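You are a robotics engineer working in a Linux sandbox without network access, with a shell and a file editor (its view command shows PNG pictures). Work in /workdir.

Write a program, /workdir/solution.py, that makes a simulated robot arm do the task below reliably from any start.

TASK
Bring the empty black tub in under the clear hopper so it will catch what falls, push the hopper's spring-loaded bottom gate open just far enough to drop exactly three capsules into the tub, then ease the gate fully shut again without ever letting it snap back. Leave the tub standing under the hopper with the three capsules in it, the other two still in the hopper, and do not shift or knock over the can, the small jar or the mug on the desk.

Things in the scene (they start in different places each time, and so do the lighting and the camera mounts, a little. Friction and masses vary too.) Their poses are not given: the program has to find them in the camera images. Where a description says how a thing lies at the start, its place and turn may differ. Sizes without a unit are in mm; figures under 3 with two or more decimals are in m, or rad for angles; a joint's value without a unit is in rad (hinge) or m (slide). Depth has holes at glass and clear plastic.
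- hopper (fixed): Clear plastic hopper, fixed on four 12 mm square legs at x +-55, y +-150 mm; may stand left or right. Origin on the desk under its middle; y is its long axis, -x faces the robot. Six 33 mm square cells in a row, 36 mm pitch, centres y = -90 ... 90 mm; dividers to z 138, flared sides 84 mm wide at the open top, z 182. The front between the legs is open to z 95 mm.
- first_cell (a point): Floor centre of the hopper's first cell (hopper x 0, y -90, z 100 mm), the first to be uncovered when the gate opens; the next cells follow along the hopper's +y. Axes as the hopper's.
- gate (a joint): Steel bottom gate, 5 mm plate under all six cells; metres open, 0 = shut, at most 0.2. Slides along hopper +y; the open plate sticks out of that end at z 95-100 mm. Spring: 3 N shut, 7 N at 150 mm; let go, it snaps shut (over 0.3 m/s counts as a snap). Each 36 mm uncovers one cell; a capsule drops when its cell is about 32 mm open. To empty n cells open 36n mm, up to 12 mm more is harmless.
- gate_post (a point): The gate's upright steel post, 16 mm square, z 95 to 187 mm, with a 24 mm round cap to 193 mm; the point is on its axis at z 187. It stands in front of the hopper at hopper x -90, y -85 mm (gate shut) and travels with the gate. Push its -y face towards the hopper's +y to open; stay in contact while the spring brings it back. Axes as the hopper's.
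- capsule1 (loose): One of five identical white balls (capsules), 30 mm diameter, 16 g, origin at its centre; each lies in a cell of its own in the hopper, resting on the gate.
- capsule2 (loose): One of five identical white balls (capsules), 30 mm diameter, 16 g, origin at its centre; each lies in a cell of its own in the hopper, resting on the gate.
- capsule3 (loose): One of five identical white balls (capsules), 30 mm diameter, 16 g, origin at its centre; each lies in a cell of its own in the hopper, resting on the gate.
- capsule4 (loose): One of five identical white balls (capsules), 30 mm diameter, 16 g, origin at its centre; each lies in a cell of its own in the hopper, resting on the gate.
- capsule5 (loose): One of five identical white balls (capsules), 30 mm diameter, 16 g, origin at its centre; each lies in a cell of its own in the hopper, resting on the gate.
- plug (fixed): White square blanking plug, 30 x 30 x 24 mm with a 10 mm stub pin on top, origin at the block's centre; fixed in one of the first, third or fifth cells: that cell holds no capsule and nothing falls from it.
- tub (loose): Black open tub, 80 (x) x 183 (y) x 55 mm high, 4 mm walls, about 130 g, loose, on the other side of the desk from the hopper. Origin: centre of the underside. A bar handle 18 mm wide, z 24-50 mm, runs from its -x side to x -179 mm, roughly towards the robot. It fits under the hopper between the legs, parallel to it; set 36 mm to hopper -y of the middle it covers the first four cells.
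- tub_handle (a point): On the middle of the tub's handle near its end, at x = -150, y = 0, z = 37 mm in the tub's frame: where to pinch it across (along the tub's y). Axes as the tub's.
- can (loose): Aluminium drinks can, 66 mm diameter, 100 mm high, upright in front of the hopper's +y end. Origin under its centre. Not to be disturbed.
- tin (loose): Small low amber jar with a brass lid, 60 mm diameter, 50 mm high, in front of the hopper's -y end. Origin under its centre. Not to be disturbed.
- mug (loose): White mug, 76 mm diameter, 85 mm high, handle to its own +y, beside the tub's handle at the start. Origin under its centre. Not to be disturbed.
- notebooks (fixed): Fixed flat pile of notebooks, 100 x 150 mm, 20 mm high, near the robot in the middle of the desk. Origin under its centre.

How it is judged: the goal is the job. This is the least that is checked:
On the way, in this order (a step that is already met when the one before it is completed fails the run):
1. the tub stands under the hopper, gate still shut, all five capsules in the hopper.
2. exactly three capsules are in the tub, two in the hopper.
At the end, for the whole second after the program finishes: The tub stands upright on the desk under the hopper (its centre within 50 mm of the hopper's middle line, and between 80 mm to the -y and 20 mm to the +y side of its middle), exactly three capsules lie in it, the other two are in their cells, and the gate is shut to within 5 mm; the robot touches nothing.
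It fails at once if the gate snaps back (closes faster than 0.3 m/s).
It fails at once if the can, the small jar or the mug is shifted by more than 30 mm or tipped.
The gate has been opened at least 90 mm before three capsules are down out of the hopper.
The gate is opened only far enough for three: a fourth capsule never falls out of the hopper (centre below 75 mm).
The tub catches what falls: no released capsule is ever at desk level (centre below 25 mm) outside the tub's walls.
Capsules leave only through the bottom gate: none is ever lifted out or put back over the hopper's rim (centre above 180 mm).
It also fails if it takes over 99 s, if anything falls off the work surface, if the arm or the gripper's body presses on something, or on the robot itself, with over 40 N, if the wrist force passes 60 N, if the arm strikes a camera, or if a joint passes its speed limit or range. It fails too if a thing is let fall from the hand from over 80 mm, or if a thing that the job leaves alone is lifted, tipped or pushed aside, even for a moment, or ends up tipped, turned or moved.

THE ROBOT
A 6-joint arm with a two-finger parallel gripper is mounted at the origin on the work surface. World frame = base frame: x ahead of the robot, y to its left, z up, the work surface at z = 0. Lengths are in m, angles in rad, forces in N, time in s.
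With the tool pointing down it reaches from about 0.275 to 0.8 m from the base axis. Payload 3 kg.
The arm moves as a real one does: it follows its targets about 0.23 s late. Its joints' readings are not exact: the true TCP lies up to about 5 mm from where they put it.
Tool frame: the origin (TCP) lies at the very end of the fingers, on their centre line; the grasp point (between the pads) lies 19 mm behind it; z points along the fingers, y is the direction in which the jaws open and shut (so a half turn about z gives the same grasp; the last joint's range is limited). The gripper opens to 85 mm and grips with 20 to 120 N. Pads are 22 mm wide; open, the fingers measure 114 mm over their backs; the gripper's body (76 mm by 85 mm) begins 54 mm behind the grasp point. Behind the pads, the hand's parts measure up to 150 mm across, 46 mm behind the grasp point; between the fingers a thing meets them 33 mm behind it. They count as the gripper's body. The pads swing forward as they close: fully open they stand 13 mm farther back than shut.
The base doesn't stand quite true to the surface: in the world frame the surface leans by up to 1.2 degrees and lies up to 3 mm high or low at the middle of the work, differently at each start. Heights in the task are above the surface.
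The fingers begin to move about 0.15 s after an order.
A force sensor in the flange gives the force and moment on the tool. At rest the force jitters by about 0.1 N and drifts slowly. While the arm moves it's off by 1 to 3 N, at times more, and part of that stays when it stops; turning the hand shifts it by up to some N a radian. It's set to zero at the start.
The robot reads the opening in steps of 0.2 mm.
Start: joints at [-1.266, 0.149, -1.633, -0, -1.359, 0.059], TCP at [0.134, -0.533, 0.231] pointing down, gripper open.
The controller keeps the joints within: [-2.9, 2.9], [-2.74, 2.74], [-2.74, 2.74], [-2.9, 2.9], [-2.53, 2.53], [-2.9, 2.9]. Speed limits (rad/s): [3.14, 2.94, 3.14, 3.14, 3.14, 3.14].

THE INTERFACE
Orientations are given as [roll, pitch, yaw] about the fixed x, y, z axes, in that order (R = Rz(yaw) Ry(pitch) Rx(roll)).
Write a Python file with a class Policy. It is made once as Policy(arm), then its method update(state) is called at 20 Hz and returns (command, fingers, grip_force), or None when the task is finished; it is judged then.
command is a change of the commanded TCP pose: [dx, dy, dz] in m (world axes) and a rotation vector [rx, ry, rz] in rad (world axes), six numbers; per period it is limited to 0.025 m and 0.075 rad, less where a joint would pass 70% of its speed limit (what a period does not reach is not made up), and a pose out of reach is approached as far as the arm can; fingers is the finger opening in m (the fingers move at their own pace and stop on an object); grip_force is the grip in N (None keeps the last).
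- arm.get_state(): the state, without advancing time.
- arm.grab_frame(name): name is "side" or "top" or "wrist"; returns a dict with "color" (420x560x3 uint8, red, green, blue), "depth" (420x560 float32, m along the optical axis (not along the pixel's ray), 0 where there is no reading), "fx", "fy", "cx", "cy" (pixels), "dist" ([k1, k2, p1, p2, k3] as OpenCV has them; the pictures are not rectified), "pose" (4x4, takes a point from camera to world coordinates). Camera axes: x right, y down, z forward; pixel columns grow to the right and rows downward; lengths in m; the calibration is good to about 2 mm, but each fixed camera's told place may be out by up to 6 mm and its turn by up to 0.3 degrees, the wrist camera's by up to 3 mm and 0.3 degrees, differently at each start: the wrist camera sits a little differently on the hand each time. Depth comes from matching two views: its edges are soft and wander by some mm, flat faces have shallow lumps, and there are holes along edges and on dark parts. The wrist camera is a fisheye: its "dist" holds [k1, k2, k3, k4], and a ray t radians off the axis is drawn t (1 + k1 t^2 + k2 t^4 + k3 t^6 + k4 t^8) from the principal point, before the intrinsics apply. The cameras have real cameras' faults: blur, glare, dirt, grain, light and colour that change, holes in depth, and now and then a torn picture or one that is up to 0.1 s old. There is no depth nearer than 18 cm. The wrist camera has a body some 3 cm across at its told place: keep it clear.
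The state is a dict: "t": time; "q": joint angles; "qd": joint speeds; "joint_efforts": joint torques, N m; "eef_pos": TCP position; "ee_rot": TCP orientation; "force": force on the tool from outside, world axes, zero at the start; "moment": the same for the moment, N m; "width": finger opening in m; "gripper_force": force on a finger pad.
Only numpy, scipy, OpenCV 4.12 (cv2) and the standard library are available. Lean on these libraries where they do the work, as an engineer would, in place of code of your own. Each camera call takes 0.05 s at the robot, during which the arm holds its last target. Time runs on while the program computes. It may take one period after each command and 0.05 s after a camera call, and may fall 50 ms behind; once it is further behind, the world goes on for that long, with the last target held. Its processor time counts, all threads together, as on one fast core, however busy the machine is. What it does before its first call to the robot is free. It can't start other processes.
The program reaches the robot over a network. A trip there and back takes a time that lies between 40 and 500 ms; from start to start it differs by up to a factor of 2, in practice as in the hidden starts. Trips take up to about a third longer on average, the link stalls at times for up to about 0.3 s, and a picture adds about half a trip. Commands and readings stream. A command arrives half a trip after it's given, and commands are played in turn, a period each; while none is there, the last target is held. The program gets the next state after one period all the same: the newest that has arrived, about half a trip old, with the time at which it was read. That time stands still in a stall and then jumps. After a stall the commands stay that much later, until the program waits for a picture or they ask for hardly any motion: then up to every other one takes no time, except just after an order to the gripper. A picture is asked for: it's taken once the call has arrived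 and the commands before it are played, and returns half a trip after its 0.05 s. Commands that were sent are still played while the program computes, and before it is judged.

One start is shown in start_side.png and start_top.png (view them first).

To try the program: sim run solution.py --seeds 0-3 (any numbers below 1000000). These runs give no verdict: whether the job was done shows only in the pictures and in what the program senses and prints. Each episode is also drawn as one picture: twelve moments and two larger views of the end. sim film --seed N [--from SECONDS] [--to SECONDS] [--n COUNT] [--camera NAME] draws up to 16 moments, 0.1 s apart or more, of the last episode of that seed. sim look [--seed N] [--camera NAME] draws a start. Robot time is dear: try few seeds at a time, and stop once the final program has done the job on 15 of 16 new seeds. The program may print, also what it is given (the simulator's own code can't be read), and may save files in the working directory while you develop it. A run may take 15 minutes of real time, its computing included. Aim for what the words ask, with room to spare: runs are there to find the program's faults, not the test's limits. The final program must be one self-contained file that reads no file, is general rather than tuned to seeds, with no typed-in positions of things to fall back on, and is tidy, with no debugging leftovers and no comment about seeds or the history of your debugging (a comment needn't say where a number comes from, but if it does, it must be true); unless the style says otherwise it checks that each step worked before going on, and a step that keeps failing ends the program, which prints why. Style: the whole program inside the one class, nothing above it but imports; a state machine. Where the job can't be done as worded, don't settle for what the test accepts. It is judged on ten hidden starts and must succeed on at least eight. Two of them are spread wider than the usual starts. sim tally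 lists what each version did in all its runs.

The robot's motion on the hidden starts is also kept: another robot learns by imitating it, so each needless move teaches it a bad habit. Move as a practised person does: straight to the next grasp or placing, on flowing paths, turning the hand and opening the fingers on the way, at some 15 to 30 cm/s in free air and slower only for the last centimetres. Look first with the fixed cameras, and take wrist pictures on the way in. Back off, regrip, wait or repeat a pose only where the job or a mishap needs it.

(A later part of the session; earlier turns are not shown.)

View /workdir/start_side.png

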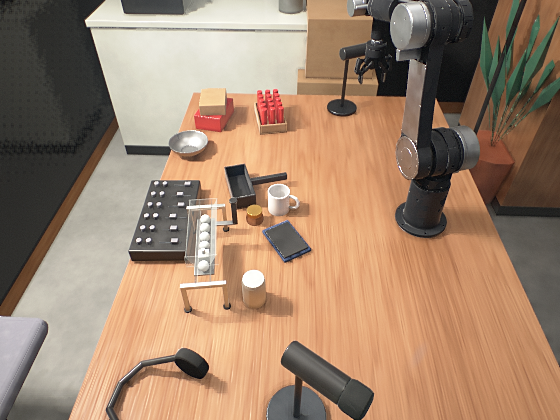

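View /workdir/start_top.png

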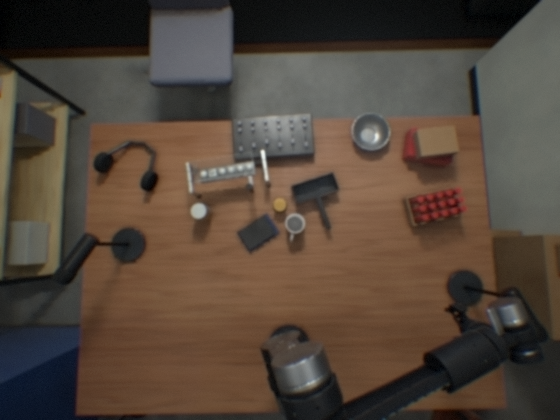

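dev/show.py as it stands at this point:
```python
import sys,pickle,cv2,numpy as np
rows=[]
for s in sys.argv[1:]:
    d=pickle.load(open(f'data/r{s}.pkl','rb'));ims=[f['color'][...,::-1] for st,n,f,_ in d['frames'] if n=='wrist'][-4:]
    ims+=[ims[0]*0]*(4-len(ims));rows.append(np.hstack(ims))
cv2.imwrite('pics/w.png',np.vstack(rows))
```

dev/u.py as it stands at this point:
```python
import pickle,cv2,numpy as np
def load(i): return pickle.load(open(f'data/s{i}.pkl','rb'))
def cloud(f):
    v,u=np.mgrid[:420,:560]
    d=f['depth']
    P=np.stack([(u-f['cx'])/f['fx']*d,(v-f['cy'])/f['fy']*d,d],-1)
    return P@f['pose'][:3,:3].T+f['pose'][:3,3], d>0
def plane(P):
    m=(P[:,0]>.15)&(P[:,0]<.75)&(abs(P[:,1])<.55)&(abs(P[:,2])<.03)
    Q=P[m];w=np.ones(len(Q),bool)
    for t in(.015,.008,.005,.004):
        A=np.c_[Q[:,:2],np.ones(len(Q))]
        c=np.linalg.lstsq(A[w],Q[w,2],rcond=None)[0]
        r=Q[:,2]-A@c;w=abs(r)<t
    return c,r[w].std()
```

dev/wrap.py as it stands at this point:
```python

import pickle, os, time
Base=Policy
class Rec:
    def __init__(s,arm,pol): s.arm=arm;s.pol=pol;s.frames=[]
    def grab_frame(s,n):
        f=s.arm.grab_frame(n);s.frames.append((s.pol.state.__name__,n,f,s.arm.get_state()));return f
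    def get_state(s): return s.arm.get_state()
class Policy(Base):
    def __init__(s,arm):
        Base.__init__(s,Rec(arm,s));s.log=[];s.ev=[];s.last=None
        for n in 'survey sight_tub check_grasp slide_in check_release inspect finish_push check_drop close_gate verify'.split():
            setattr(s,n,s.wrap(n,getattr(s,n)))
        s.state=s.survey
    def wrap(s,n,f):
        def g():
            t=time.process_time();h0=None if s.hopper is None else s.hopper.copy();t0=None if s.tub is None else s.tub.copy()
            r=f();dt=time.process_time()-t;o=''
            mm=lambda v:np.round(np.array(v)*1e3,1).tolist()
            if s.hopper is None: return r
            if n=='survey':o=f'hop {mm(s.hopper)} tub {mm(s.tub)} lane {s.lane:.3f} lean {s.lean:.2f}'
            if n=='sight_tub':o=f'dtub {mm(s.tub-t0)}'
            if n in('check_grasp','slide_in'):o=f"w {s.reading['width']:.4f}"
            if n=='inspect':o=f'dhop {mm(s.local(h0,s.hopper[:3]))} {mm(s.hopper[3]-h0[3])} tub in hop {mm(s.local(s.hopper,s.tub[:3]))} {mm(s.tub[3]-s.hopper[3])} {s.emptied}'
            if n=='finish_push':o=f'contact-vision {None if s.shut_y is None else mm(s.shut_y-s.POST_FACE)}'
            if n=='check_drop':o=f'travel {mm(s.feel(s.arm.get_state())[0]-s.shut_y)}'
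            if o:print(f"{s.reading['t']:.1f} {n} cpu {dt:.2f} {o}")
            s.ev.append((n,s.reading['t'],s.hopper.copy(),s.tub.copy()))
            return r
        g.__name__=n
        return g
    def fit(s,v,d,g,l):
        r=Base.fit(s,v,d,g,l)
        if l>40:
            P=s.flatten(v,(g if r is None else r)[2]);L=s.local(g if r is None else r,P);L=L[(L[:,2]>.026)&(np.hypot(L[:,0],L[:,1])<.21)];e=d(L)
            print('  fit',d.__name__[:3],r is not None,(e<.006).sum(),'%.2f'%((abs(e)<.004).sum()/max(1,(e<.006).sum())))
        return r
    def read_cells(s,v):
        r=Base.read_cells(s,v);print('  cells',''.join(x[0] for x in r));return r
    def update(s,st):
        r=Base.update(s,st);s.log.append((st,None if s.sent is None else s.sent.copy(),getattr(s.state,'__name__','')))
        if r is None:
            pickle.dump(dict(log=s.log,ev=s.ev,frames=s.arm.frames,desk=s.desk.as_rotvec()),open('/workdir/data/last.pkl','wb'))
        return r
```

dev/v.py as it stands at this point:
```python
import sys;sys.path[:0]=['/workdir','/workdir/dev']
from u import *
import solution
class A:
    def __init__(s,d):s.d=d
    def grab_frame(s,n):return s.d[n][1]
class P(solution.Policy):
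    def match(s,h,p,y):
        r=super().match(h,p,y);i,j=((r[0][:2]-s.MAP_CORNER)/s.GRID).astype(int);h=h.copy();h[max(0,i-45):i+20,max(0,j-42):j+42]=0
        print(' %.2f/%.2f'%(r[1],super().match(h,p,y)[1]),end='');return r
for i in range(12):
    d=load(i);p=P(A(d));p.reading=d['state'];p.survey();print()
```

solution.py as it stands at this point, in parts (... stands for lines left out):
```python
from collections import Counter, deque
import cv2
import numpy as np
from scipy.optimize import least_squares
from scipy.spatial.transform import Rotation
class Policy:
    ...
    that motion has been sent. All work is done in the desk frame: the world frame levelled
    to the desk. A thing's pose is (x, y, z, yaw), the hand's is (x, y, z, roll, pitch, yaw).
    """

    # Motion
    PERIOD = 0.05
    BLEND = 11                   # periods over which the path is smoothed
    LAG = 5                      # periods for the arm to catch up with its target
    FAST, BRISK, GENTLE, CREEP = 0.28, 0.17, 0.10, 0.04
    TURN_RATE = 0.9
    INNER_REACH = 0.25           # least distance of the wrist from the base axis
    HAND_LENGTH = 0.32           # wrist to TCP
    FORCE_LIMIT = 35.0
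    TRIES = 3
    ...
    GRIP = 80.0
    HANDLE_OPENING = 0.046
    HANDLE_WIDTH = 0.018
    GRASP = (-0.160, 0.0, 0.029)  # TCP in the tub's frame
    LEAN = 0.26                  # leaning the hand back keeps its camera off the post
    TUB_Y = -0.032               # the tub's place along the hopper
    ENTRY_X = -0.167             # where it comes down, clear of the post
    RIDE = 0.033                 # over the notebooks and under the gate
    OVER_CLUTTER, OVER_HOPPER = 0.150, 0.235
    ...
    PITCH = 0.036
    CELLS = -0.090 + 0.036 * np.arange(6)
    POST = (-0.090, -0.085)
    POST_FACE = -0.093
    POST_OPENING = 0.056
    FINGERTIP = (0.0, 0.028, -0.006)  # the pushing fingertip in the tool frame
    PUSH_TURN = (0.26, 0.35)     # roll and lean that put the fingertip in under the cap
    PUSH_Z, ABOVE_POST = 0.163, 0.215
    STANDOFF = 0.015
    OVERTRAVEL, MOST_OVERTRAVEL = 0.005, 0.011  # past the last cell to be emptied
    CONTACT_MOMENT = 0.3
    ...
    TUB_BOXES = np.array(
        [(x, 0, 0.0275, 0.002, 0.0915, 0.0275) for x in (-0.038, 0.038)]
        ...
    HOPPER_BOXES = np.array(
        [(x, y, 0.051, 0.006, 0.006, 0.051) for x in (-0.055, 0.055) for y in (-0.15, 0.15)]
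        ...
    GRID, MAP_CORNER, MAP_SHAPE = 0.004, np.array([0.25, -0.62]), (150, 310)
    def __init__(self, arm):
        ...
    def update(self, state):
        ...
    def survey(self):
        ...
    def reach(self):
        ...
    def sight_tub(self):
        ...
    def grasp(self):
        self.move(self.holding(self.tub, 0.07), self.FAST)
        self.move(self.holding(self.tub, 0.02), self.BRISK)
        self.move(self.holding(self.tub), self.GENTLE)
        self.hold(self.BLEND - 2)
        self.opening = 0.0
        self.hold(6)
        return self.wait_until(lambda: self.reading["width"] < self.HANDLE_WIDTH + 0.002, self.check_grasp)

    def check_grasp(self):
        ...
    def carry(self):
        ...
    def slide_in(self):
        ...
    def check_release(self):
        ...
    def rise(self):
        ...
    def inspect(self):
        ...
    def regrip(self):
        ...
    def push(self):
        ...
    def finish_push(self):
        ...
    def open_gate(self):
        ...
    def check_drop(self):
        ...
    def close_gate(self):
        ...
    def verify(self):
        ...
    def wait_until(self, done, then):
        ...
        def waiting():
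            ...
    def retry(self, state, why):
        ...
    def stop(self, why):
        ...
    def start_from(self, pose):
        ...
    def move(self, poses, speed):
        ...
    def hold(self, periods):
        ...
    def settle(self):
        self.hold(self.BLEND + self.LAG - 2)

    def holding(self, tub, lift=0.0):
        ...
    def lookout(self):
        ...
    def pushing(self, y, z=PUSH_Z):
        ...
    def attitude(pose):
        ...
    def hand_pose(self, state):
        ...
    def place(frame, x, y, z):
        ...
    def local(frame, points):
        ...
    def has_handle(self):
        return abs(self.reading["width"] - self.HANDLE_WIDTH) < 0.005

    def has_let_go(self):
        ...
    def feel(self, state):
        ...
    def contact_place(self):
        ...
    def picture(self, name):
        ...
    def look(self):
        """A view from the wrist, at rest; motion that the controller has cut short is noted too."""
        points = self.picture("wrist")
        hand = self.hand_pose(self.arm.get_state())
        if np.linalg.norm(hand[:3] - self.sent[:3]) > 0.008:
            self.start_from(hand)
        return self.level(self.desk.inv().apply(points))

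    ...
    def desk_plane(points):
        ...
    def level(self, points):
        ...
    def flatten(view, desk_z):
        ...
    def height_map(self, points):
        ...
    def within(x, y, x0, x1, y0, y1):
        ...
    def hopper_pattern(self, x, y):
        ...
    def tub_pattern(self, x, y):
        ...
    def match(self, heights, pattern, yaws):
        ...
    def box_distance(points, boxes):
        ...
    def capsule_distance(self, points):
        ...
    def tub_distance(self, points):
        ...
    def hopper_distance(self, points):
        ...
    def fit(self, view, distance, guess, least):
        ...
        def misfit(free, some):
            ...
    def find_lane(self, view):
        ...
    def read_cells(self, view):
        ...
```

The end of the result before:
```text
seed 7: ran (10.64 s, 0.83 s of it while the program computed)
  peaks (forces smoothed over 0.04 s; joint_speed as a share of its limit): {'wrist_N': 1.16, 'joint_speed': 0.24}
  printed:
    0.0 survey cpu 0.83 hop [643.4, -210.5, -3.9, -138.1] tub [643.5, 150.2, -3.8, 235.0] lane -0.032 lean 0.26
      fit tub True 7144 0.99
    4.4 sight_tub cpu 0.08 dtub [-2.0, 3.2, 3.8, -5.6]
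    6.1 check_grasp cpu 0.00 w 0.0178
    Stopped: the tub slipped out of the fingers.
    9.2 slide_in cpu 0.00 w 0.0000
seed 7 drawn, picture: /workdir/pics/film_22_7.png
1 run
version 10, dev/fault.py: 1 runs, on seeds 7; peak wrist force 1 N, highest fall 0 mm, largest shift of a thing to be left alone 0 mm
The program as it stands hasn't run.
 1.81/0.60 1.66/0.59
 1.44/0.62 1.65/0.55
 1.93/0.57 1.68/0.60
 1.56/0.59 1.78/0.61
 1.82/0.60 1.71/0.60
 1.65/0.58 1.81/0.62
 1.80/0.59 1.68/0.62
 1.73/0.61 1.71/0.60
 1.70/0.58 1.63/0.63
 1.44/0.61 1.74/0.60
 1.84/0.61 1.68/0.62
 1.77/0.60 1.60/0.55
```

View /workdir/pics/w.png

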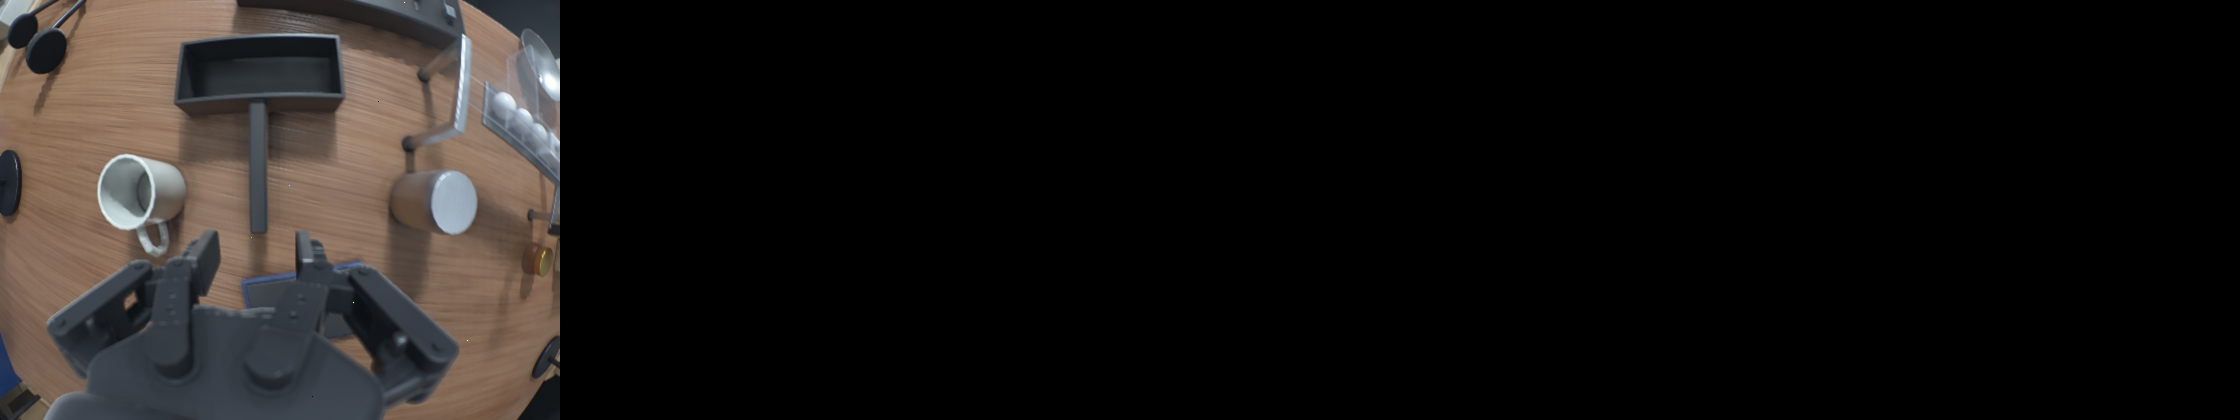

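```bash
cd /workdir; python3 - <<'E'
import pickle
for k in('r4','rf7'):
    L=pickle.load(open(f'data/{k}.pkl','rb'))['log']
    i=next(i for i,l in enumerate(L) if l[0]['width']<.04)
    print([(round(l[0]['width'],4),round(l[0]['gripper_force'],1)) for l in L[i:i+12]], min(l[0]['gripper_force'] for l in L[i+8:i+70]))
s=open('solution.py').read()
s=s.replace('''self.wait_until(lambda: self.reading["width"] < self.HANDLE_WIDTH + 0.002, self.check_grasp)''','''self.wait_until(lambda: self.has_handle() or self.reading["width"] < 0.005, self.check_grasp)''')
s=s.replace('''        return abs(self.reading["width"] - self.HANDLE_WIDTH) < 0.005
''','''        return abs(self.reading["width"] - self.HANDLE_WIDTH) < 0.005 and self.reading["gripper_force"] > 10
''')
open('solution.py','w').write(s)
f=open('dev/fault.py').read()
open('dev/fault.py','w').write(s+f[f.index('\nimport pickle, os'):])
E
sim run dev/fault.py --seeds 7; mv data/last.pkl data/rf7.pkl; sim tally | tail -2; python3 dev/show.py f7
```

View /workdir/pics/w.png

```text
[(0.0352, 0.0), (0.0278, 0.0), (0.0201, 0.0), (0.0163, 80.3), (0.0163, 80.4), (0.0163, 80.4), (0.0163, 80.5), (0.0163, 80.5), (0.0163, 80.6), (0.0163, 80.6), (0.0163, 80.6), (0.0163, 80.6)] 80.10159730911255
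[(0.0326, 0.0), (0.0252, 0.0), (0.0178, 0.0), (0.0102, 0.0), (0.0028, 0.0), (0.0, 0.0), (0.0, 0.0), (0.0, 0.0), (0.0, 0.0), (0.0, 0.0), (0.0, 0.0), (0.0, 0.0)] 0.0
seed 7: ran (33.22 s, 1.13 s of it while the program computed)
  peaks (forces smoothed over 0.04 s; joint_speed as a share of its limit): {'wrist_N': 9.64, 'joint_speed': 0.24}
  printed:
    0.0 survey cpu 0.80 hop [643.4, -210.5, -3.9, -138.1] tub [643.5, 150.2, -3.8, 235.0] lane -0.032 lean 0.26
      fit tub True 7144 0.99
    4.4 sight_tub cpu 0.08 dtub [-2.0, 3.2, 3.8, -5.6]
    Trying again: the fingers miss the handle.
    6.2 check_grasp cpu 0.00 w 0.0028
      fit tub True 5778 0.98
    8.2 sight_tub cpu 0.05 dtub [0.1, -0.1, -35.0, 0.3]
    10.2 check_grasp cpu 0.00 w 0.0161
    13.3 slide_in cpu 0.00 w 0.0161
      fit hop True 6623 0.95
      fit tub True 2325 0.99
    Trying again: the tub does not stand under the cells.
    17.4 inspect cpu 0.13 dhop [3.2, 1.0, -0.5] 17.6 tub in hop [-16.0, -16.1, -0.0] -15.9 None
    20.0 check_grasp cpu 0.00 w 0.0161
    20.0 slide_in cpu 0.00 w 0.0161
      fit hop True 6535 0.95
      fit tub True 2298 0.99
      cells ccpccc
    23.1 inspect cpu 0.10 dhop [-0.1, -0.3, -0.1] 4.8 tub in hop [-0.2, -30.8, 0.2] 0.7 [0, 1, 3]
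    26.3 finish_push cpu 0.00 contact-vision -0.1
      cells nncccc
    27.2 check_drop cpu 0.02 travel 136.0
      cells nncncc
    28.2 check_drop cpu 0.02 travel 140.0
      fit hop True 6287 0.97
      cells nnpncc
    Done: three capsules dropped, two left in the hopper, gate shut.
seed 7 drawn, picture: /workdir/pics/film_23_7.png
1 run
version 11, dev/fault.py: 1 runs, on seeds 7; peak wrist force 10 N, highest fall 59 mm, largest shift of a thing to be left alone 0 mm
The program as it stands hasn't run.
```

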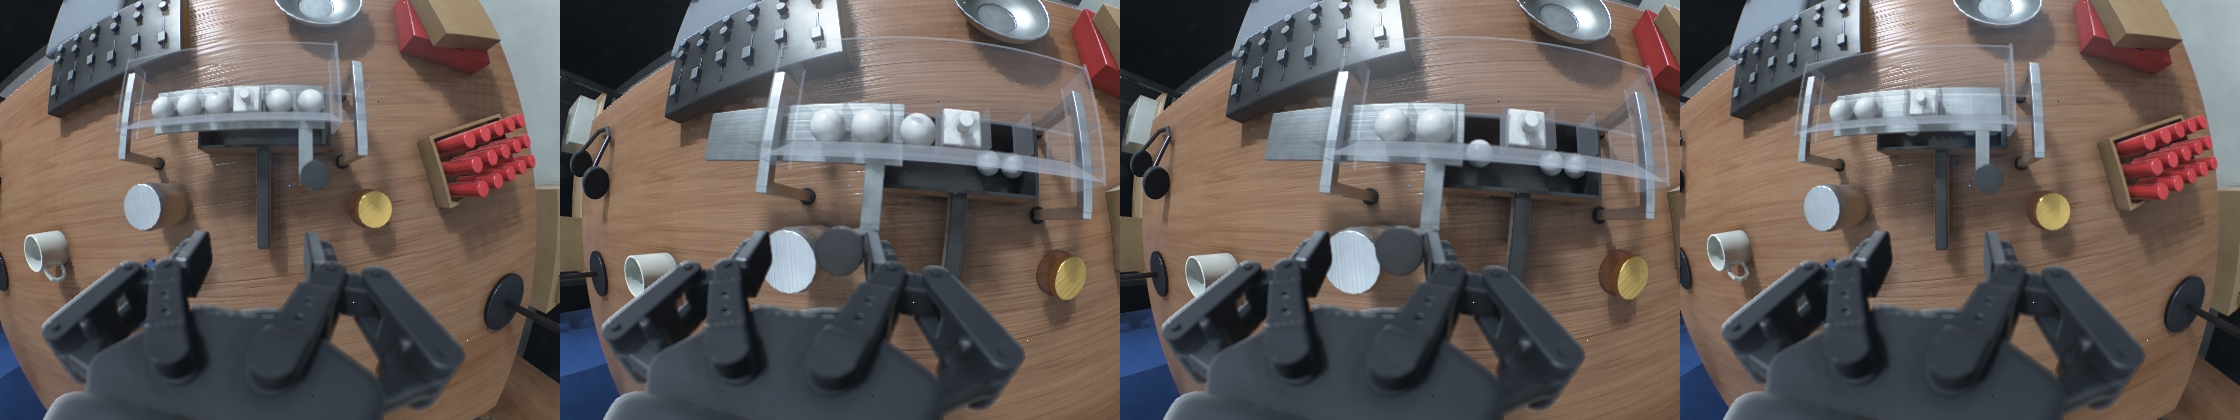

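```bash
cd /workdir; python3 - <<'E'
s=open('solution.py').read()
a='''        hand = self.hand_pose(self.arm.get_state())
        if np.linalg.norm(hand[:3] - self.sent[:3]) > 0.008:
'''
assert a in s
s=s.replace(a,'''        state = self.arm.get_state()
        hand = self.hand_pose(state)
        if abs(state["qd"]).max() < 0.05 and np.linalg.norm(hand[:3] - self.sent[:3]) > 0.008:
''')
s=s.replace("LAG = 5                      # periods for the arm to catch up with its target","LAG = 5                      # periods for the arm to catch up with its target")
s=s.replace("self.hold(self.BLEND + self.LAG - 2)","self.hold(self.BLEND - 1 + self.LAG)")
open('solution.py','w').write(s)
E
cat > dev/v.py <<'E'
import sys;sys.path[:0]=['/workdir','/workdir/dev']
from u import *
import solution
from scipy.spatial.transform import Rotation as Ro
class A:
    def grab_frame(s,n): return s.f
for k in '0 1 4 8 9 11 f7'.split():
    d=pickle.load(open(f'data/r{k}.pkl','rb'));p=solution.Policy(A());p.desk=Ro.from_rotvec(d['desk']);hop=[e for e in d['ev'] if e[0]=='inspect'][-1][2]
    for st,n,f,_ in d['frames']:
        if st in('inspect','check_drop','verify'):
            p.arm.f=f;v=p.level(p.desk.inv().apply(p.picture('wrist')));P=p.local(hop,p.flatten(v,hop[2]));P=P[(abs(P[:,0])<.016)&(P[:,2]>.12)&(P[:,2]<.15)]
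            print(k,st.ljust(10),['%d/%d'%((m:=abs(P[:,1]-c)<.016).sum(),(P[m,2]>.135).sum()) for c in p.CELLS])
E
python3 dev/v.py; cat solution.py
```

```text
0 inspect    ['445/0', '438/0', '651/87', '398/0', '335/0', '270/0']
0 check_drop ['0/0', '0/0', '0/0', '0/0', '891/0', '828/0']
0 verify     ['0/0', '0/0', '653/82', '0/0', '345/0', '278/0']
1 inspect    ['419/0', '428/0', '424/0', '385/0', '472/81', '263/0']
1 check_drop ['0/0', '0/0', '0/0', '888/0', '1151/194', '628/0']
1 verify     ['0/0', '0/0', '0/0', '393/0', '464/77', '264/0']
4 inspect    ['678/82', '434/0', '438/0', '402/0', '345/0', '275/0']
4 check_drop ['0/0', '0/0', '0/0', '0/0', '905/0', '821/0']
4 verify     ['643/75', '0/0', '0/0', '0/0', '348/0', '272/0']
8 inspect    ['434/0', '447/0', '665/92', '405/0', '345/0', '271/0']
8 check_drop ['0/0', '0/0', '0/0', '0/0', '923/0', '840/0']
8 verify     ['0/0', '0/0', '642/81', '0/0', '338/0', '267/0']
9 inspect    ['433/0', '414/0', '417/0', '398/0', '474/87', '266/0']
9 check_drop ['0/0', '0/0', '0/0', '879/0', '1152/180', '636/0']
9 verify     ['0/0', '0/0', '0/0', '395/0', '461/89', '262/0']
11 inspect    ['660/89', '422/0', '432/0', '405/0', '342/0', '271/0']
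11 check_drop ['0/0', '0/0', '0/0', '0/0', '913/0', '827/0']
11 verify     ['680/90', '0/0', '0/0', '0/0', '343/0', '268/0']
f7 inspect    ['420/0', '407/0', '639/96', '405/0', '338/0', '268/0']
f7 inspect    ['429/0', '422/0', '644/89', '388/0', '329/0', '263/0']
f7 check_drop ['0/0', '0/0', '156/0', '409/0', '869/0', '761/0']
f7 check_drop ['0/0', '0/0', '35/0', '0/0', '877/0', '779/0']
f7 verify     ['0/0', '0/0', '648/94', '0/0', '320/0', '258/0']
from collections import Counter, deque

import cv2
import numpy as np
from scipy.optimize import least_squares
from scipy.spatial.transform import Rotation


class Policy:
    """Put the tub under the hopper, let three capsules drop into it, ease the gate shut.

    A state is a method that queues some motion and returns the next state, which runs when
    that motion has been sent. All work is done in the desk frame: the world frame levelled
    to the desk. A thing's pose is (x, y, z, yaw), the hand's is (x, y, z, roll, pitch, yaw).
    """

    # Motion
    PERIOD = 0.05
    BLEND = 11                   # periods over which the path is smoothed
    LAG = 5                      # periods for the arm to catch up with its target
    FAST, BRISK, GENTLE, CREEP = 0.28, 0.17, 0.10, 0.04
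    TURN_RATE = 0.9
    INNER_REACH = 0.25           # least distance of the wrist from the base axis
    HAND_LENGTH = 0.32           # wrist to TCP
    FORCE_LIMIT = 35.0
    TRIES = 3

    # Tub
    GRIP = 80.0
    HANDLE_OPENING = 0.046
    HANDLE_WIDTH = 0.018
    GRASP = (-0.160, 0.0, 0.029)  # TCP in the tub's frame
    LEAN = 0.26                  # leaning the hand back keeps its camera off the post
    TUB_Y = -0.032               # the tub's place along the hopper
    ENTRY_X = -0.167             # where it comes down, clear of the post
    RIDE = 0.033                 # over the notebooks and under the gate
    OVER_CLUTTER, OVER_HOPPER = 0.150, 0.235

    # Hopper
    PITCH = 0.036
    CELLS = -0.090 + 0.036 * np.arange(6)
    POST = (-0.090, -0.085)
    POST_FACE = -0.093
    POST_OPENING = 0.056
    FINGERTIP = (0.0, 0.028, -0.006)  # the pushing fingertip in the tool frame
    PUSH_TURN = (0.26, 0.35)     # roll and lean that put the fingertip in under the cap
    PUSH_Z, ABOVE_POST = 0.163, 0.215
    STANDOFF = 0.015
    OVERTRAVEL, MOST_OVERTRAVEL = 0.005, 0.011  # past the last cell to be emptied
    CONTACT_MOMENT = 0.3

    # Solid models for fitting: boxes as centre and half sizes
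    TUB_BOXES = np.array(
        [(x, 0, 0.0275, 0.002, 0.0915, 0.0275) for x in (-0.038, 0.038)]
        + [(0, y, 0.0275, 0.040, 0.002, 0.0275) for y in (-0.0895, 0.0895)]
        + [(-0.1095, 0, 0.037, 0.0695, 0.009, 0.013)])
    HOPPER_BOXES = np.array(
        [(x, y, 0.051, 0.006, 0.006, 0.051) for x in (-0.055, 0.055) for y in (-0.15, 0.15)]
        + [(0, y, 0.108, 0.061, 0.006, 0.006) for y in (-0.15, 0.15)]
        + [(0, 0, 0.0975, 0.021, 0.108, 0.0025), (-0.055, -0.085, 0.0975, 0.040, 0.008, 0.0025),
           (-0.090, -0.085, 0.141, 0.008, 0.008, 0.046)])

    # Height map of the arm's working area
    GRID, MAP_CORNER, MAP_SHAPE = 0.004, np.array([0.25, -0.62]), (150, 310)

    def __init__(self, arm):
        self.arm = arm
        self.state = self.survey
        self.reading = None
        self.failures = Counter()
        self.rays = {}
        self.desk = Rotation.identity()
        self.queue = deque()
        self.window = deque(maxlen=self.BLEND)
        self.weights = np.hanning(self.BLEND + 2)[1:-1]
        self.weights /= self.weights.sum()
        self.goal = self.sent = None
        self.opening = self.HANDLE_OPENING
        self.tub = self.hopper = self.lane = self.lean = None
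        self.registered = self.tub_inside = False
        self.emptied = self.kept = None
        self.felt = None
        self.shut_y = self.travel = None

    def update(self, state):
        self.reading = state
        if np.linalg.norm(state["force"]) > self.FORCE_LIMIT:
            return self.stop("the hand ran into something")
        if self.felt is not None:
            self.felt.append(self.feel(state))
        while not self.queue:
            if self.state is None:
                return None
            self.state = self.state()
        target, opening = self.queue.popleft()
        self.window.append(target)
        pose = self.weights @ np.array(self.window)
        shift = self.desk.apply(pose[:3] - self.sent[:3])
        turn = self.desk.apply((self.attitude(pose) * self.attitude(self.sent).inv()).as_rotvec())
        self.sent = pose
        return np.r_[shift, turn], opening, self.GRIP

    # ------------------------------------------------------------------ states

    def survey(self):
        """Find the desk, the hopper, the tub and the way in, with the fixed cameras."""
        clouds = [self.picture(name) for name in ("top", "side")]
        planes = [self.desk_plane(cloud) for cloud in clouds]
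        if any(plane is None for plane in planes):
            return self.retry(self.survey, "the desk is not seen")
        slope = np.mean(planes, axis=0)[:2]
        desk = Rotation.align_vectors([np.r_[-slope, 1]], [[0, 0, 1]])[0]
        views = [self.level(desk.inv().apply(cloud)) for cloud in clouds]
        heights = self.height_map(np.vstack([self.flatten(view, 0) for view in views]))
        yaws = np.radians(np.arange(-60, 61, 4))
        poses = []
        for name, pattern, model in (("hopper", self.hopper_pattern, self.hopper_distance),
                                     ("tub", self.tub_pattern, self.tub_distance)):
            guess, score = self.match(heights, pattern, yaws)
            fits = [self.fit(view, model, guess, 40) for view in views]
            fits = [fit for fit in fits if fit is not None]
            if score < 0.9 or not fits:
                return self.retry(self.survey, f"the {name} is not found")
            poses.append(np.mean(fits, axis=0))
        self.hopper, self.tub = poses
        self.lane = self.find_lane(views[0])
        self.desk = desk
        self.start_from(self.hand_pose(self.reading))
        entry = self.place(self.hopper, self.ENTRY_X + self.GRASP[0], self.lane, 0)
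        room = (np.hypot(*entry[:2]) - self.INNER_REACH) / self.HAND_LENGTH
        self.lean = np.clip(room, 0, self.LEAN)
        return self.reach

    def reach(self):
        """Swing round the base to a point above the handle."""
        above = self.holding(self.tub, 0.125)
        via = (self.goal + above) / 2
        via[:2] *= max(1, 0.36 / np.hypot(*via[:2]))
        via[2] = self.goal[2]
        self.move([via, above], self.FAST)
        self.settle()
        return self.sight_tub

    def sight_tub(self):
        """Measure the tub from the wrist; the fixed cameras' error carries over to the hopper."""
        tub = self.fit(self.look(), self.tub_distance, self.tub, 300)
        if tub is None:
            return self.retry(self.sight_tub, "the wrist camera does not see the tub")
        if not self.registered:
            self.hopper[:3] += tub[:3] - self.tub[:3]
            self.registered = True
        self.tub = tub
        return self.grasp

    def grasp(self):
        self.move(self.holding(self.tub, 0.07), self.FAST)
        self.move(self.holding(self.tub, 0.02), self.BRISK)
        self.move(self.holding(self.tub), self.GENTLE)
        self.hold(self.BLEND - 2)
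        self.opening = 0.0
        self.hold(6)
        return self.wait_until(lambda: self.has_handle() or self.reading["width"] < 0.005, self.check_grasp)

    def check_grasp(self):
        if self.has_handle():
            return self.slide_in if self.tub_inside else self.carry
        self.opening = self.HANDLE_OPENING
        self.hold(10)
        if self.tub_inside:
            return self.retry(self.rise, "the fingers miss the handle")
        self.move(self.holding(self.tub, 0.125), self.BRISK)
        self.settle()
        return self.retry(self.sight_tub, "the fingers miss the handle")

    def carry(self):
        """Take the tub in an arc, no higher than needed, to the front of the hopper."""
        entry = self.place(self.hopper, self.ENTRY_X, self.lane, 0)
        track = np.linspace(self.tub, entry, 25)
        tall = [(x, y) for x in (-0.045, 0.045) for y in np.linspace(-0.112, 0.112, 9)]
        tall += [(self.POST[0] - 0.012, self.POST[1] + y) for y in (-0.012, 0.012)]
        tall = np.array([self.place(self.hopper, x, y, 0)[:3] for x, y in tall])
        need = []
        for pose in track:
            x, y, _ = self.local(pose, tall).T
            over = self.within(x, y, -0.22, 0.058, -0.115, 0.115).any()
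            need.append(self.OVER_HOPPER if over else self.OVER_CLUTTER)
        apart = np.linalg.norm(track[:, None, :2] - track[None, :, :2], axis=2)
        self.move(self.holding(self.tub, 0.015), self.GENTLE)
        lifts = (need - 0.6 * apart).max(axis=1)
        self.move([self.holding(pose, lift) for pose, lift in zip(track, lifts)], self.FAST)
        self.move(self.holding(entry, self.RIDE), self.BRISK)
        return self.slide_in

    def slide_in(self):
        """Go in between the can and the jar and set the tub down under the first four cells."""
        if not self.has_handle():
            return self.stop("the tub slipped out of the fingers")
        self.tub = self.place(self.hopper, 0, self.TUB_Y, 0)
        if self.tub_inside:
            self.move(self.goal + [0, 0, 0.008, 0, 0, 0], self.GENTLE)
        else:
            way = [(-0.125, self.lane), (-0.035, (self.lane + self.TUB_Y) / 2)]
            self.move([self.holding(self.place(self.hopper, x, y, 0), self.RIDE) for x, y in way], self.BRISK)
        self.move(self.holding(self.tub, 0.010), self.GENTLE)
        self.move(self.holding(self.tub), self.CREEP)
        self.hold(self.BLEND)
        self.tub_inside = True
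        self.opening = self.HANDLE_OPENING
        self.hold(4)
        return self.wait_until(self.has_let_go, self.check_release)

    def check_release(self):
        if self.has_let_go():
            return self.rise
        return self.retry(self.wait_until(self.has_let_go, self.check_release), "the fingers do not open")

    def rise(self):
        """Go up past the post to where the wrist camera looks into the cells."""
        self.move(self.holding(self.tub, 0.03), self.BRISK)
        self.move(self.holding(self.tub, 0.15), self.FAST)
        self.opening = self.POST_OPENING
        self.move(self.lookout(), self.FAST)
        self.settle()
        return self.inspect

    def inspect(self):
        """Measure the hopper, check the tub's place and find the plug."""
        view = self.look()
        hopper = self.fit(view, self.hopper_distance, self.hopper, 500)
        tub = self.fit(view, self.tub_distance, self.tub, 150)
        if hopper is None or tub is None:
            return self.retry(self.inspect, "the wrist camera does not see the hopper and the tub")
        self.hopper, self.tub = hopper, tub
        x, y, _ = self.local(hopper, tub[:3])
        if abs(x) > 0.012 or abs(y - self.TUB_Y) > 0.014 or abs(tub[3] - hopper[3]) > 0.08:
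            return self.retry(self.regrip, "the tub does not stand under the cells")
        cells = self.read_cells(view)
        if cells.count("capsule") != 5 or "plug" not in cells[::2]:
            return self.retry(self.inspect, "five capsules and the plug are not made out")
        capsules = [i for i, content in enumerate(cells) if content == "capsule"]
        self.emptied, self.kept = capsules[:3], capsules[3:]
        return self.push

    def regrip(self):
        self.opening = self.HANDLE_OPENING
        self.move(self.holding(self.tub, 0.15), self.BRISK)
        return self.grasp

    def push(self):
        """Straddle the post, meet its face softly and push most of the way."""
        clear = self.POST_FACE - self.STANDOFF
        self.felt = []
        self.travel = self.PITCH * (self.emptied[-1] + 1) + self.OVERTRAVEL
        self.move(self.pushing(clear, self.ABOVE_POST), self.BRISK)
        self.move(self.pushing(clear), self.GENTLE)
        self.move(self.pushing(self.POST_FACE + 0.008), self.CREEP)
        self.move(self.pushing(self.POST_FACE + self.travel - 0.022), self.GENTLE)
        self.move(self.pushing(self.POST_FACE + self.travel - 0.010), self.CREEP)
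        return self.wait_until(lambda: self.contact_place() is not None, self.finish_push)

    def finish_push(self):
        """Count the gate's travel from where the post was first felt."""
        self.shut_y, self.felt = self.contact_place(), None
        if self.shut_y is None:
            print("The gate's spring is not felt; backing off.")
            self.shut_y = self.POST_FACE
            return self.close_gate
        return self.open_gate

    def open_gate(self):
        self.move(self.pushing(self.shut_y + self.travel), self.CREEP)
        self.settle()
        return self.check_drop

    def check_drop(self):
        """Open a little further only while the third capsule is seen still in its cell."""
        last = self.emptied[-1]
        most = self.PITCH * (last + 1) + self.MOST_OVERTRAVEL
        if self.read_cells(self.look())[last] == "capsule" and self.travel < most:
            self.travel = min(self.travel + 0.004, most)
            return self.open_gate
        return self.close_gate

    def close_gate(self):
        """Let the spring follow the finger home, then lift the hand clear."""
        clear = self.shut_y - self.STANDOFF
        self.move(self.pushing(self.shut_y + 0.012), self.GENTLE)
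        self.move(self.pushing(self.shut_y - 0.004), self.CREEP)
        self.move(self.pushing(clear), self.GENTLE)
        self.move(self.pushing(clear, self.ABOVE_POST), self.BRISK)
        self.move(self.lookout(), self.BRISK)
        self.settle()
        return self.verify

    def verify(self):
        """Check that the gate is shut and that just the two capsules are left."""
        view = self.look()
        hopper = self.fit(view, self.hopper_distance, self.hopper, 300)
        if hopper is None:
            return self.retry(self.verify, "the wrist camera does not see the hopper")
        self.hopper = hopper
        x, y, z = self.local(hopper, self.flatten(view, hopper[2])).T
        cap = (z > 0.186) & (z < 0.2) & (abs(x - self.POST[0]) < 0.02)
        if cap.sum() < 20 or np.median(y[cap]) - self.POST[1] > 0.004:
            return self.retry(self.verify, "the gate is not seen shut")
        left = [i for i, content in enumerate(self.read_cells(view)) if content == "capsule"]
        if set(left) > set(self.kept):
            return self.retry(self.push, "too few capsules have dropped")
        if left != self.kept:
            return self.retry(self.verify, "the two capsules that should stay are not seen")
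        print("Done: three capsules dropped, two left in the hopper, gate shut.")
        return None

    def wait_until(self, done, then):
        """A state that holds still after the queued motion until `done()`, for 2 s at most."""
        deadline = self.reading["t"] + len(self.queue) * self.PERIOD + 2.0

        def waiting():
            if done() or self.reading["t"] > deadline:
                return then
            self.hold(1)
            return waiting
        return waiting

    def retry(self, state, why):
        self.failures[why] += 1
        if self.failures[why] > self.TRIES:
            return self.stop(why)
        print(f"Trying again: {why}.")
        return state

    def stop(self, why):
        print(f"Stopped: {why}.")
        self.queue.clear()
        self.state = None

    # ------------------------------------------------------------------ motion

    def start_from(self, pose):
        self.sent = self.goal = pose
        self.window.extend([pose] * self.BLEND)

    def move(self, poses, speed):
        """Queue straight moves through one pose or several; `update` rounds the corners."""
        path = np.vstack([self.goal, poses])
        legs = np.diff(path, axis=0)
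        times = np.r_[0, np.cumsum(np.maximum(np.linalg.norm(legs[:, :3], axis=1) / speed,
                                              np.linalg.norm(legs[:, 3:], axis=1) / self.TURN_RATE))]
        ticks = np.linspace(0, times[-1], max(1, round(times[-1] / self.PERIOD)) + 1)[1:]
        steps = np.transpose([np.interp(ticks, times, axis) for axis in path.T])
        self.queue.extend((step, self.opening) for step in steps)
        self.goal = path[-1]

    def hold(self, periods):
        self.queue.extend([(self.goal, self.opening)] * periods)

    def settle(self):
        self.hold(self.BLEND - 1 + self.LAG)

    def holding(self, tub, lift=0.0):
        """The hand's pose at the handle of a tub that is `lift` above the given pose."""
        x, y, z, yaw = self.place(tub, *self.GRASP)
        return np.array([x, y, z + lift, 0, -self.lean, yaw])

    def lookout(self):
        x, y, z, yaw = self.place(self.hopper, -0.135, -0.045, 0.245)
        return np.array([x, y, z, 0, -self.LEAN, yaw])

    def pushing(self, y, z=PUSH_Z):
        """The hand's pose with its pushing fingertip on the post's line at the hopper's y, z."""
        tip = self.place(self.hopper, self.POST[0], y, z)
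        pose = np.r_[tip[:3], self.PUSH_TURN[0], -self.PUSH_TURN[1], tip[3]]
        pose[:3] -= self.attitude(pose).apply(self.FINGERTIP)
        return pose

    @staticmethod
    def attitude(pose):
        """The tool's rotation; the hand's angles are zero when it points straight down."""
        return Rotation.from_euler("xyz", pose[3:] + [np.pi, 0, 0])

    def hand_pose(self, state):
        turn = self.desk.inv() * Rotation.from_euler("xyz", state["ee_rot"])
        angles = (turn * Rotation.from_euler("x", -np.pi)).as_euler("xyz")
        return np.r_[self.desk.inv().apply(state["eef_pos"]), angles]

    @staticmethod
    def place(frame, x, y, z):
        """The pose at (x, y, z) in a thing's frame."""
        c, s = np.cos(frame[3]), np.sin(frame[3])
        return frame + [c * x - s * y, s * x + c * y, z, 0]

    @staticmethod
    def local(frame, points):
        """Points in a thing's frame."""
        c, s = np.cos(frame[3]), np.sin(frame[3])
        return (points - frame[:3]) @ np.array([[c, -s, 0], [s, c, 0], [0, 0, 1]])

    # ------------------------------------------------------------------ touch

    def has_handle(self):
        return abs(self.reading["width"] - self.HANDLE_WIDTH) < 0.005 and self.reading["gripper_force"] > 10

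    def has_let_go(self):
        return self.reading["width"] > self.HANDLE_WIDTH + 0.01

    def feel(self, state):
        """The pushing fingertip's y and z at the hopper, and the moment that resists it."""
        hand = self.hand_pose(state)
        turn = self.attitude(hand)
        _, y, z = self.local(self.hopper, hand[:3] + turn.apply(self.FINGERTIP))
        return y, z, -(self.desk * turn).inv().apply(state["moment"])[0]

    def contact_place(self):
        """The fingertip's y when the spring's preload came on, or None if it has not."""
        y, z, moment = np.array(self.felt).T
        free = (y < self.POST_FACE - 0.007) & (z < self.ABOVE_POST + 0.01)
        if not free.any():
            return None
        loaded = moment - np.median(moment[free]) > self.CONTACT_MOMENT
        if not loaded[-1]:
            return None
        last_free = np.flatnonzero(~loaded)[-1]
        seen = self.POST_FACE
        return np.clip(np.clip(seen, *sorted(y[last_free:last_free + 2])), seen - 0.006, seen + 0.006)

    # ------------------------------------------------------------------ sight

    def picture(self, name):
        """A camera's depth picture as points in the world frame."""
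        frame = self.arm.grab_frame(name)
        depth = frame["depth"].ravel()
        if name not in self.rays:
            rows, columns = np.indices(frame["depth"].shape, dtype=float)
            pixels = np.stack([columns, rows], axis=-1).reshape(-1, 1, 2)
            matrix = np.array([[frame["fx"], 0, frame["cx"]], [0, frame["fy"], frame["cy"]], [0, 0, 1]])
            lens = cv2.fisheye if name == "wrist" else cv2
            rays = lens.undistortPoints(pixels, matrix, np.asarray(frame["dist"], float))[:, 0]
            self.rays[name] = np.c_[rays, np.ones(len(rays))]
        rays = self.rays[name]
        good = (depth > 0) & (np.hypot(rays[:, 0], rays[:, 1]) < 1.7)
        points = (rays[good] * depth[good, None]) @ frame["pose"][:3, :3].T + frame["pose"][:3, 3]
        low, high = self.MAP_CORNER, self.MAP_CORNER + self.GRID * np.array(self.MAP_SHAPE)
        x, y, z = points.T
        return points[self.within(x, y, low[0], high[0], low[1], high[1]) & (z > -0.04) & (z < 0.25)]

    def look(self):
        """A view from the wrist, at rest; motion that the controller has cut short is noted too."""
        points = self.picture("wrist")
        state = self.arm.get_state()
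        hand = self.hand_pose(state)
        if abs(state["qd"]).max() < 0.05 and np.linalg.norm(hand[:3] - self.sent[:3]) > 0.008:
            self.start_from(hand)
        return self.level(self.desk.inv().apply(points))

    @staticmethod
    def desk_plane(points):
        """(a, b, c) of the desk's plane z = a x + b y + c, or None."""
        points = points[abs(points[:, 2]) < 0.03][::5]
        if len(points) < 300:
            return None
        terms = np.c_[points[:, :2], np.ones(len(points))]
        plane = np.array([0, 0, np.median(points[:, 2])])
        for band in (0.015, 0.008, 0.005, 0.004):
            near = abs(points[:, 2] - terms @ plane) < band
            plane = np.linalg.lstsq(terms[near], points[near, 2], rcond=None)[0]
        return plane

    def level(self, points):
        """A view: the points that stand above the desk, and the desk's plane in that picture."""
        plane = self.desk_plane(points)
        if plane is None:
            return points[:0], np.zeros(3)
        return points[points[:, 2] - points[:, :2] @ plane[:2] - plane[2] > 0.014], plane

    @staticmethod
    def flatten(view, desk_z):
        """A view's points, raised or lowered so that the desk lies level at `desk_z`."""
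        points, plane = view
        return points + np.outer(desk_z - points[:, :2] @ plane[:2] - plane[2], [0, 0, 1])

    def height_map(self, points):
        cells = ((points[:, :2] - self.MAP_CORNER) / self.GRID).astype(int)
        cells = np.clip(cells, 0, np.array(self.MAP_SHAPE) - 1)
        heights = np.zeros(self.MAP_SHAPE)
        np.maximum.at(heights, tuple(cells.T), points[:, 2])
        return heights

    @staticmethod
    def within(x, y, x0, x1, y0, y1):
        return (x >= x0) & (x <= x1) & (y >= y0) & (y <= y1)

    def hopper_pattern(self, x, y):
        """(lowest, highest, weight, area): capsules, crossbars, post and the gaps beside them."""
        return [(0.100, 0.145, 1, self.within(x, y, -0.012, 0.012, -0.1, 0.1)),
                (0.075, 0.130, 1, self.within(x, abs(y), -0.06, 0.06, 0.144, 0.156)),
                (0.150, 0.210, 0.5, np.hypot(x - self.POST[0], y - self.POST[1]) < 0.012),
                (0.070, 1, -1.5, self.within(abs(x), y, 0.035, 0.07, -0.05, 0.13))]

    def tub_pattern(self, x, y):
        """(lowest, highest, weight, area): walls, handle, the hollow and the handle's sides."""
        inside = self.within(x, y, -0.033, 0.033, -0.084, 0.084)
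        return [(0.010, 0.070, 1, self.within(x, y, -0.043, 0.043, -0.094, 0.094) & ~inside),
                (0.028, 0.070, 1, self.within(x, y, -0.179, -0.04, -0.009, 0.009)),
                (0.030, 1, -1, self.within(x, y, -0.02, 0.02, -0.07, 0.07)),
                (0.030, 1, -1, self.within(x, abs(y), -0.179, -0.06, 0.02, 0.04))]

    def match(self, heights, pattern, yaws):
        """The pose at which a pattern suits the height map best, and its score."""
        a, b = np.mgrid[-46:47, -46:47] * self.GRID
        best = None, -np.inf
        for yaw in yaws:
            c, s = np.cos(yaw), np.sin(yaw)
            score = sum(cv2.filter2D(np.float32((heights > low) & (heights < high)), -1,
                                     np.float32(area * weight / area.sum()), borderType=cv2.BORDER_CONSTANT)
                        for low, high, weight, area in pattern(c * a + s * b, c * b - s * a))
            cell = np.unravel_index(score.argmax(), score.shape)
            if score[cell] > best[1]:
                best = np.r_[self.MAP_CORNER + (np.array(cell) + 0.5) * self.GRID, 0, yaw], score[cell]
        return best

    @staticmethod
    def box_distance(points, boxes):
        out = abs(points[:, None] - boxes[:, :3]) - boxes[:, 3:]
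        return (np.linalg.norm(np.maximum(out, 0), axis=2) + np.minimum(out.max(axis=2), 0)).min(axis=1)

    def capsule_distance(self, points):
        x, y, z = points.T
        along = abs(y[:, None] - self.CELLS).min(axis=1)
        return np.sqrt(x ** 2 + along ** 2 + (z - 0.115) ** 2) - 0.015

    def tub_distance(self, points):
        return self.box_distance(points, self.TUB_BOXES)

    def hopper_distance(self, points):
        out = np.c_[np.hypot(*(points[:, :2] - self.POST).T) - 0.012, abs(points[:, 2] - 0.190) - 0.003]
        cap = np.linalg.norm(np.maximum(out, 0), axis=1) + np.minimum(out.max(axis=1), 0)
        return np.min([self.box_distance(points, self.HOPPER_BOXES), self.capsule_distance(points), cap], axis=0)

    def fit(self, view, distance, guess, least):
        """Fit a model standing on the desk to a view; None unless `least` points bear it out."""
        pose = np.r_[guess[:2], view[1] @ [*guess[:2], 1], guess[3]]
        points = self.flatten(view, pose[2])
        points = points[np.hypot(*(points[:, :2] - pose[:2]).T) < 0.21]
        points = points[points[:, 2] > pose[2] + 0.026]
        thinning = max(1, len(points) // 4000)
        points = points[::thinning]

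        def misfit(free, some):
            return distance(self.local(np.insert(free, 2, pose[2]), some))

        free = pose[[0, 1, 3]]
        for gate, scale in ((0.018, 0.005), (0.006, 0.002)):
            near = points[misfit(free, points) < gate]
            if len(near) * thinning < least:
                return None
            free = least_squares(misfit, free, args=(near[::len(near) // 1500 + 1],), loss="cauchy",
                                 f_scale=scale, x_scale=[1, 1, 10], ftol=1e-4, max_nfev=25).x
        if np.mean(abs(misfit(free, near)) < 0.004) < 0.6:
            return None
        return np.insert(free, 2, pose[2])

    def find_lane(self, view):
        """The hopper y nearest the tub's place at which it passes the can and the jar with room."""
        x, y, z = self.local(self.hopper, self.flatten(view, self.hopper[2])).T
        front = (x > self.ENTRY_X - 0.05) & (x < -0.11) & (z > 0.035) & (z < 0.11) & (abs(y) < 0.25)
        can, jar = np.sort(y[front & (y > 0)]), np.sort(-y[front & (y < 0)])
        high = can[3] if len(can) > 10 else np.inf
        low = -jar[3] if len(jar) > 10 else -np.inf
        half = min(0.0915 + 0.028, (high - low) / 2)
        return np.clip(np.clip(self.TUB_Y, low + half, high - half), -0.040, 0.010)

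    def read_cells(self, view):
        """What each cell holds: 'capsule', 'plug', or 'nothing' that can be seen."""
        points = self.local(self.hopper, self.flatten(view, self.hopper[2]))
        points = points[(abs(points[:, 0]) < 0.016) & (points[:, 2] > 0.120) & (points[:, 2] < 0.150)]
        contents = []
        for centre in self.CELLS:
            top = points[abs(points[:, 1] - centre) < 0.016]
            if len(top) < 25:
                contents.append("nothing")
            else:
                contents.append("plug" if np.mean(top[:, 2] > 0.135) > 0.05 else "capsule")
        return contents
```

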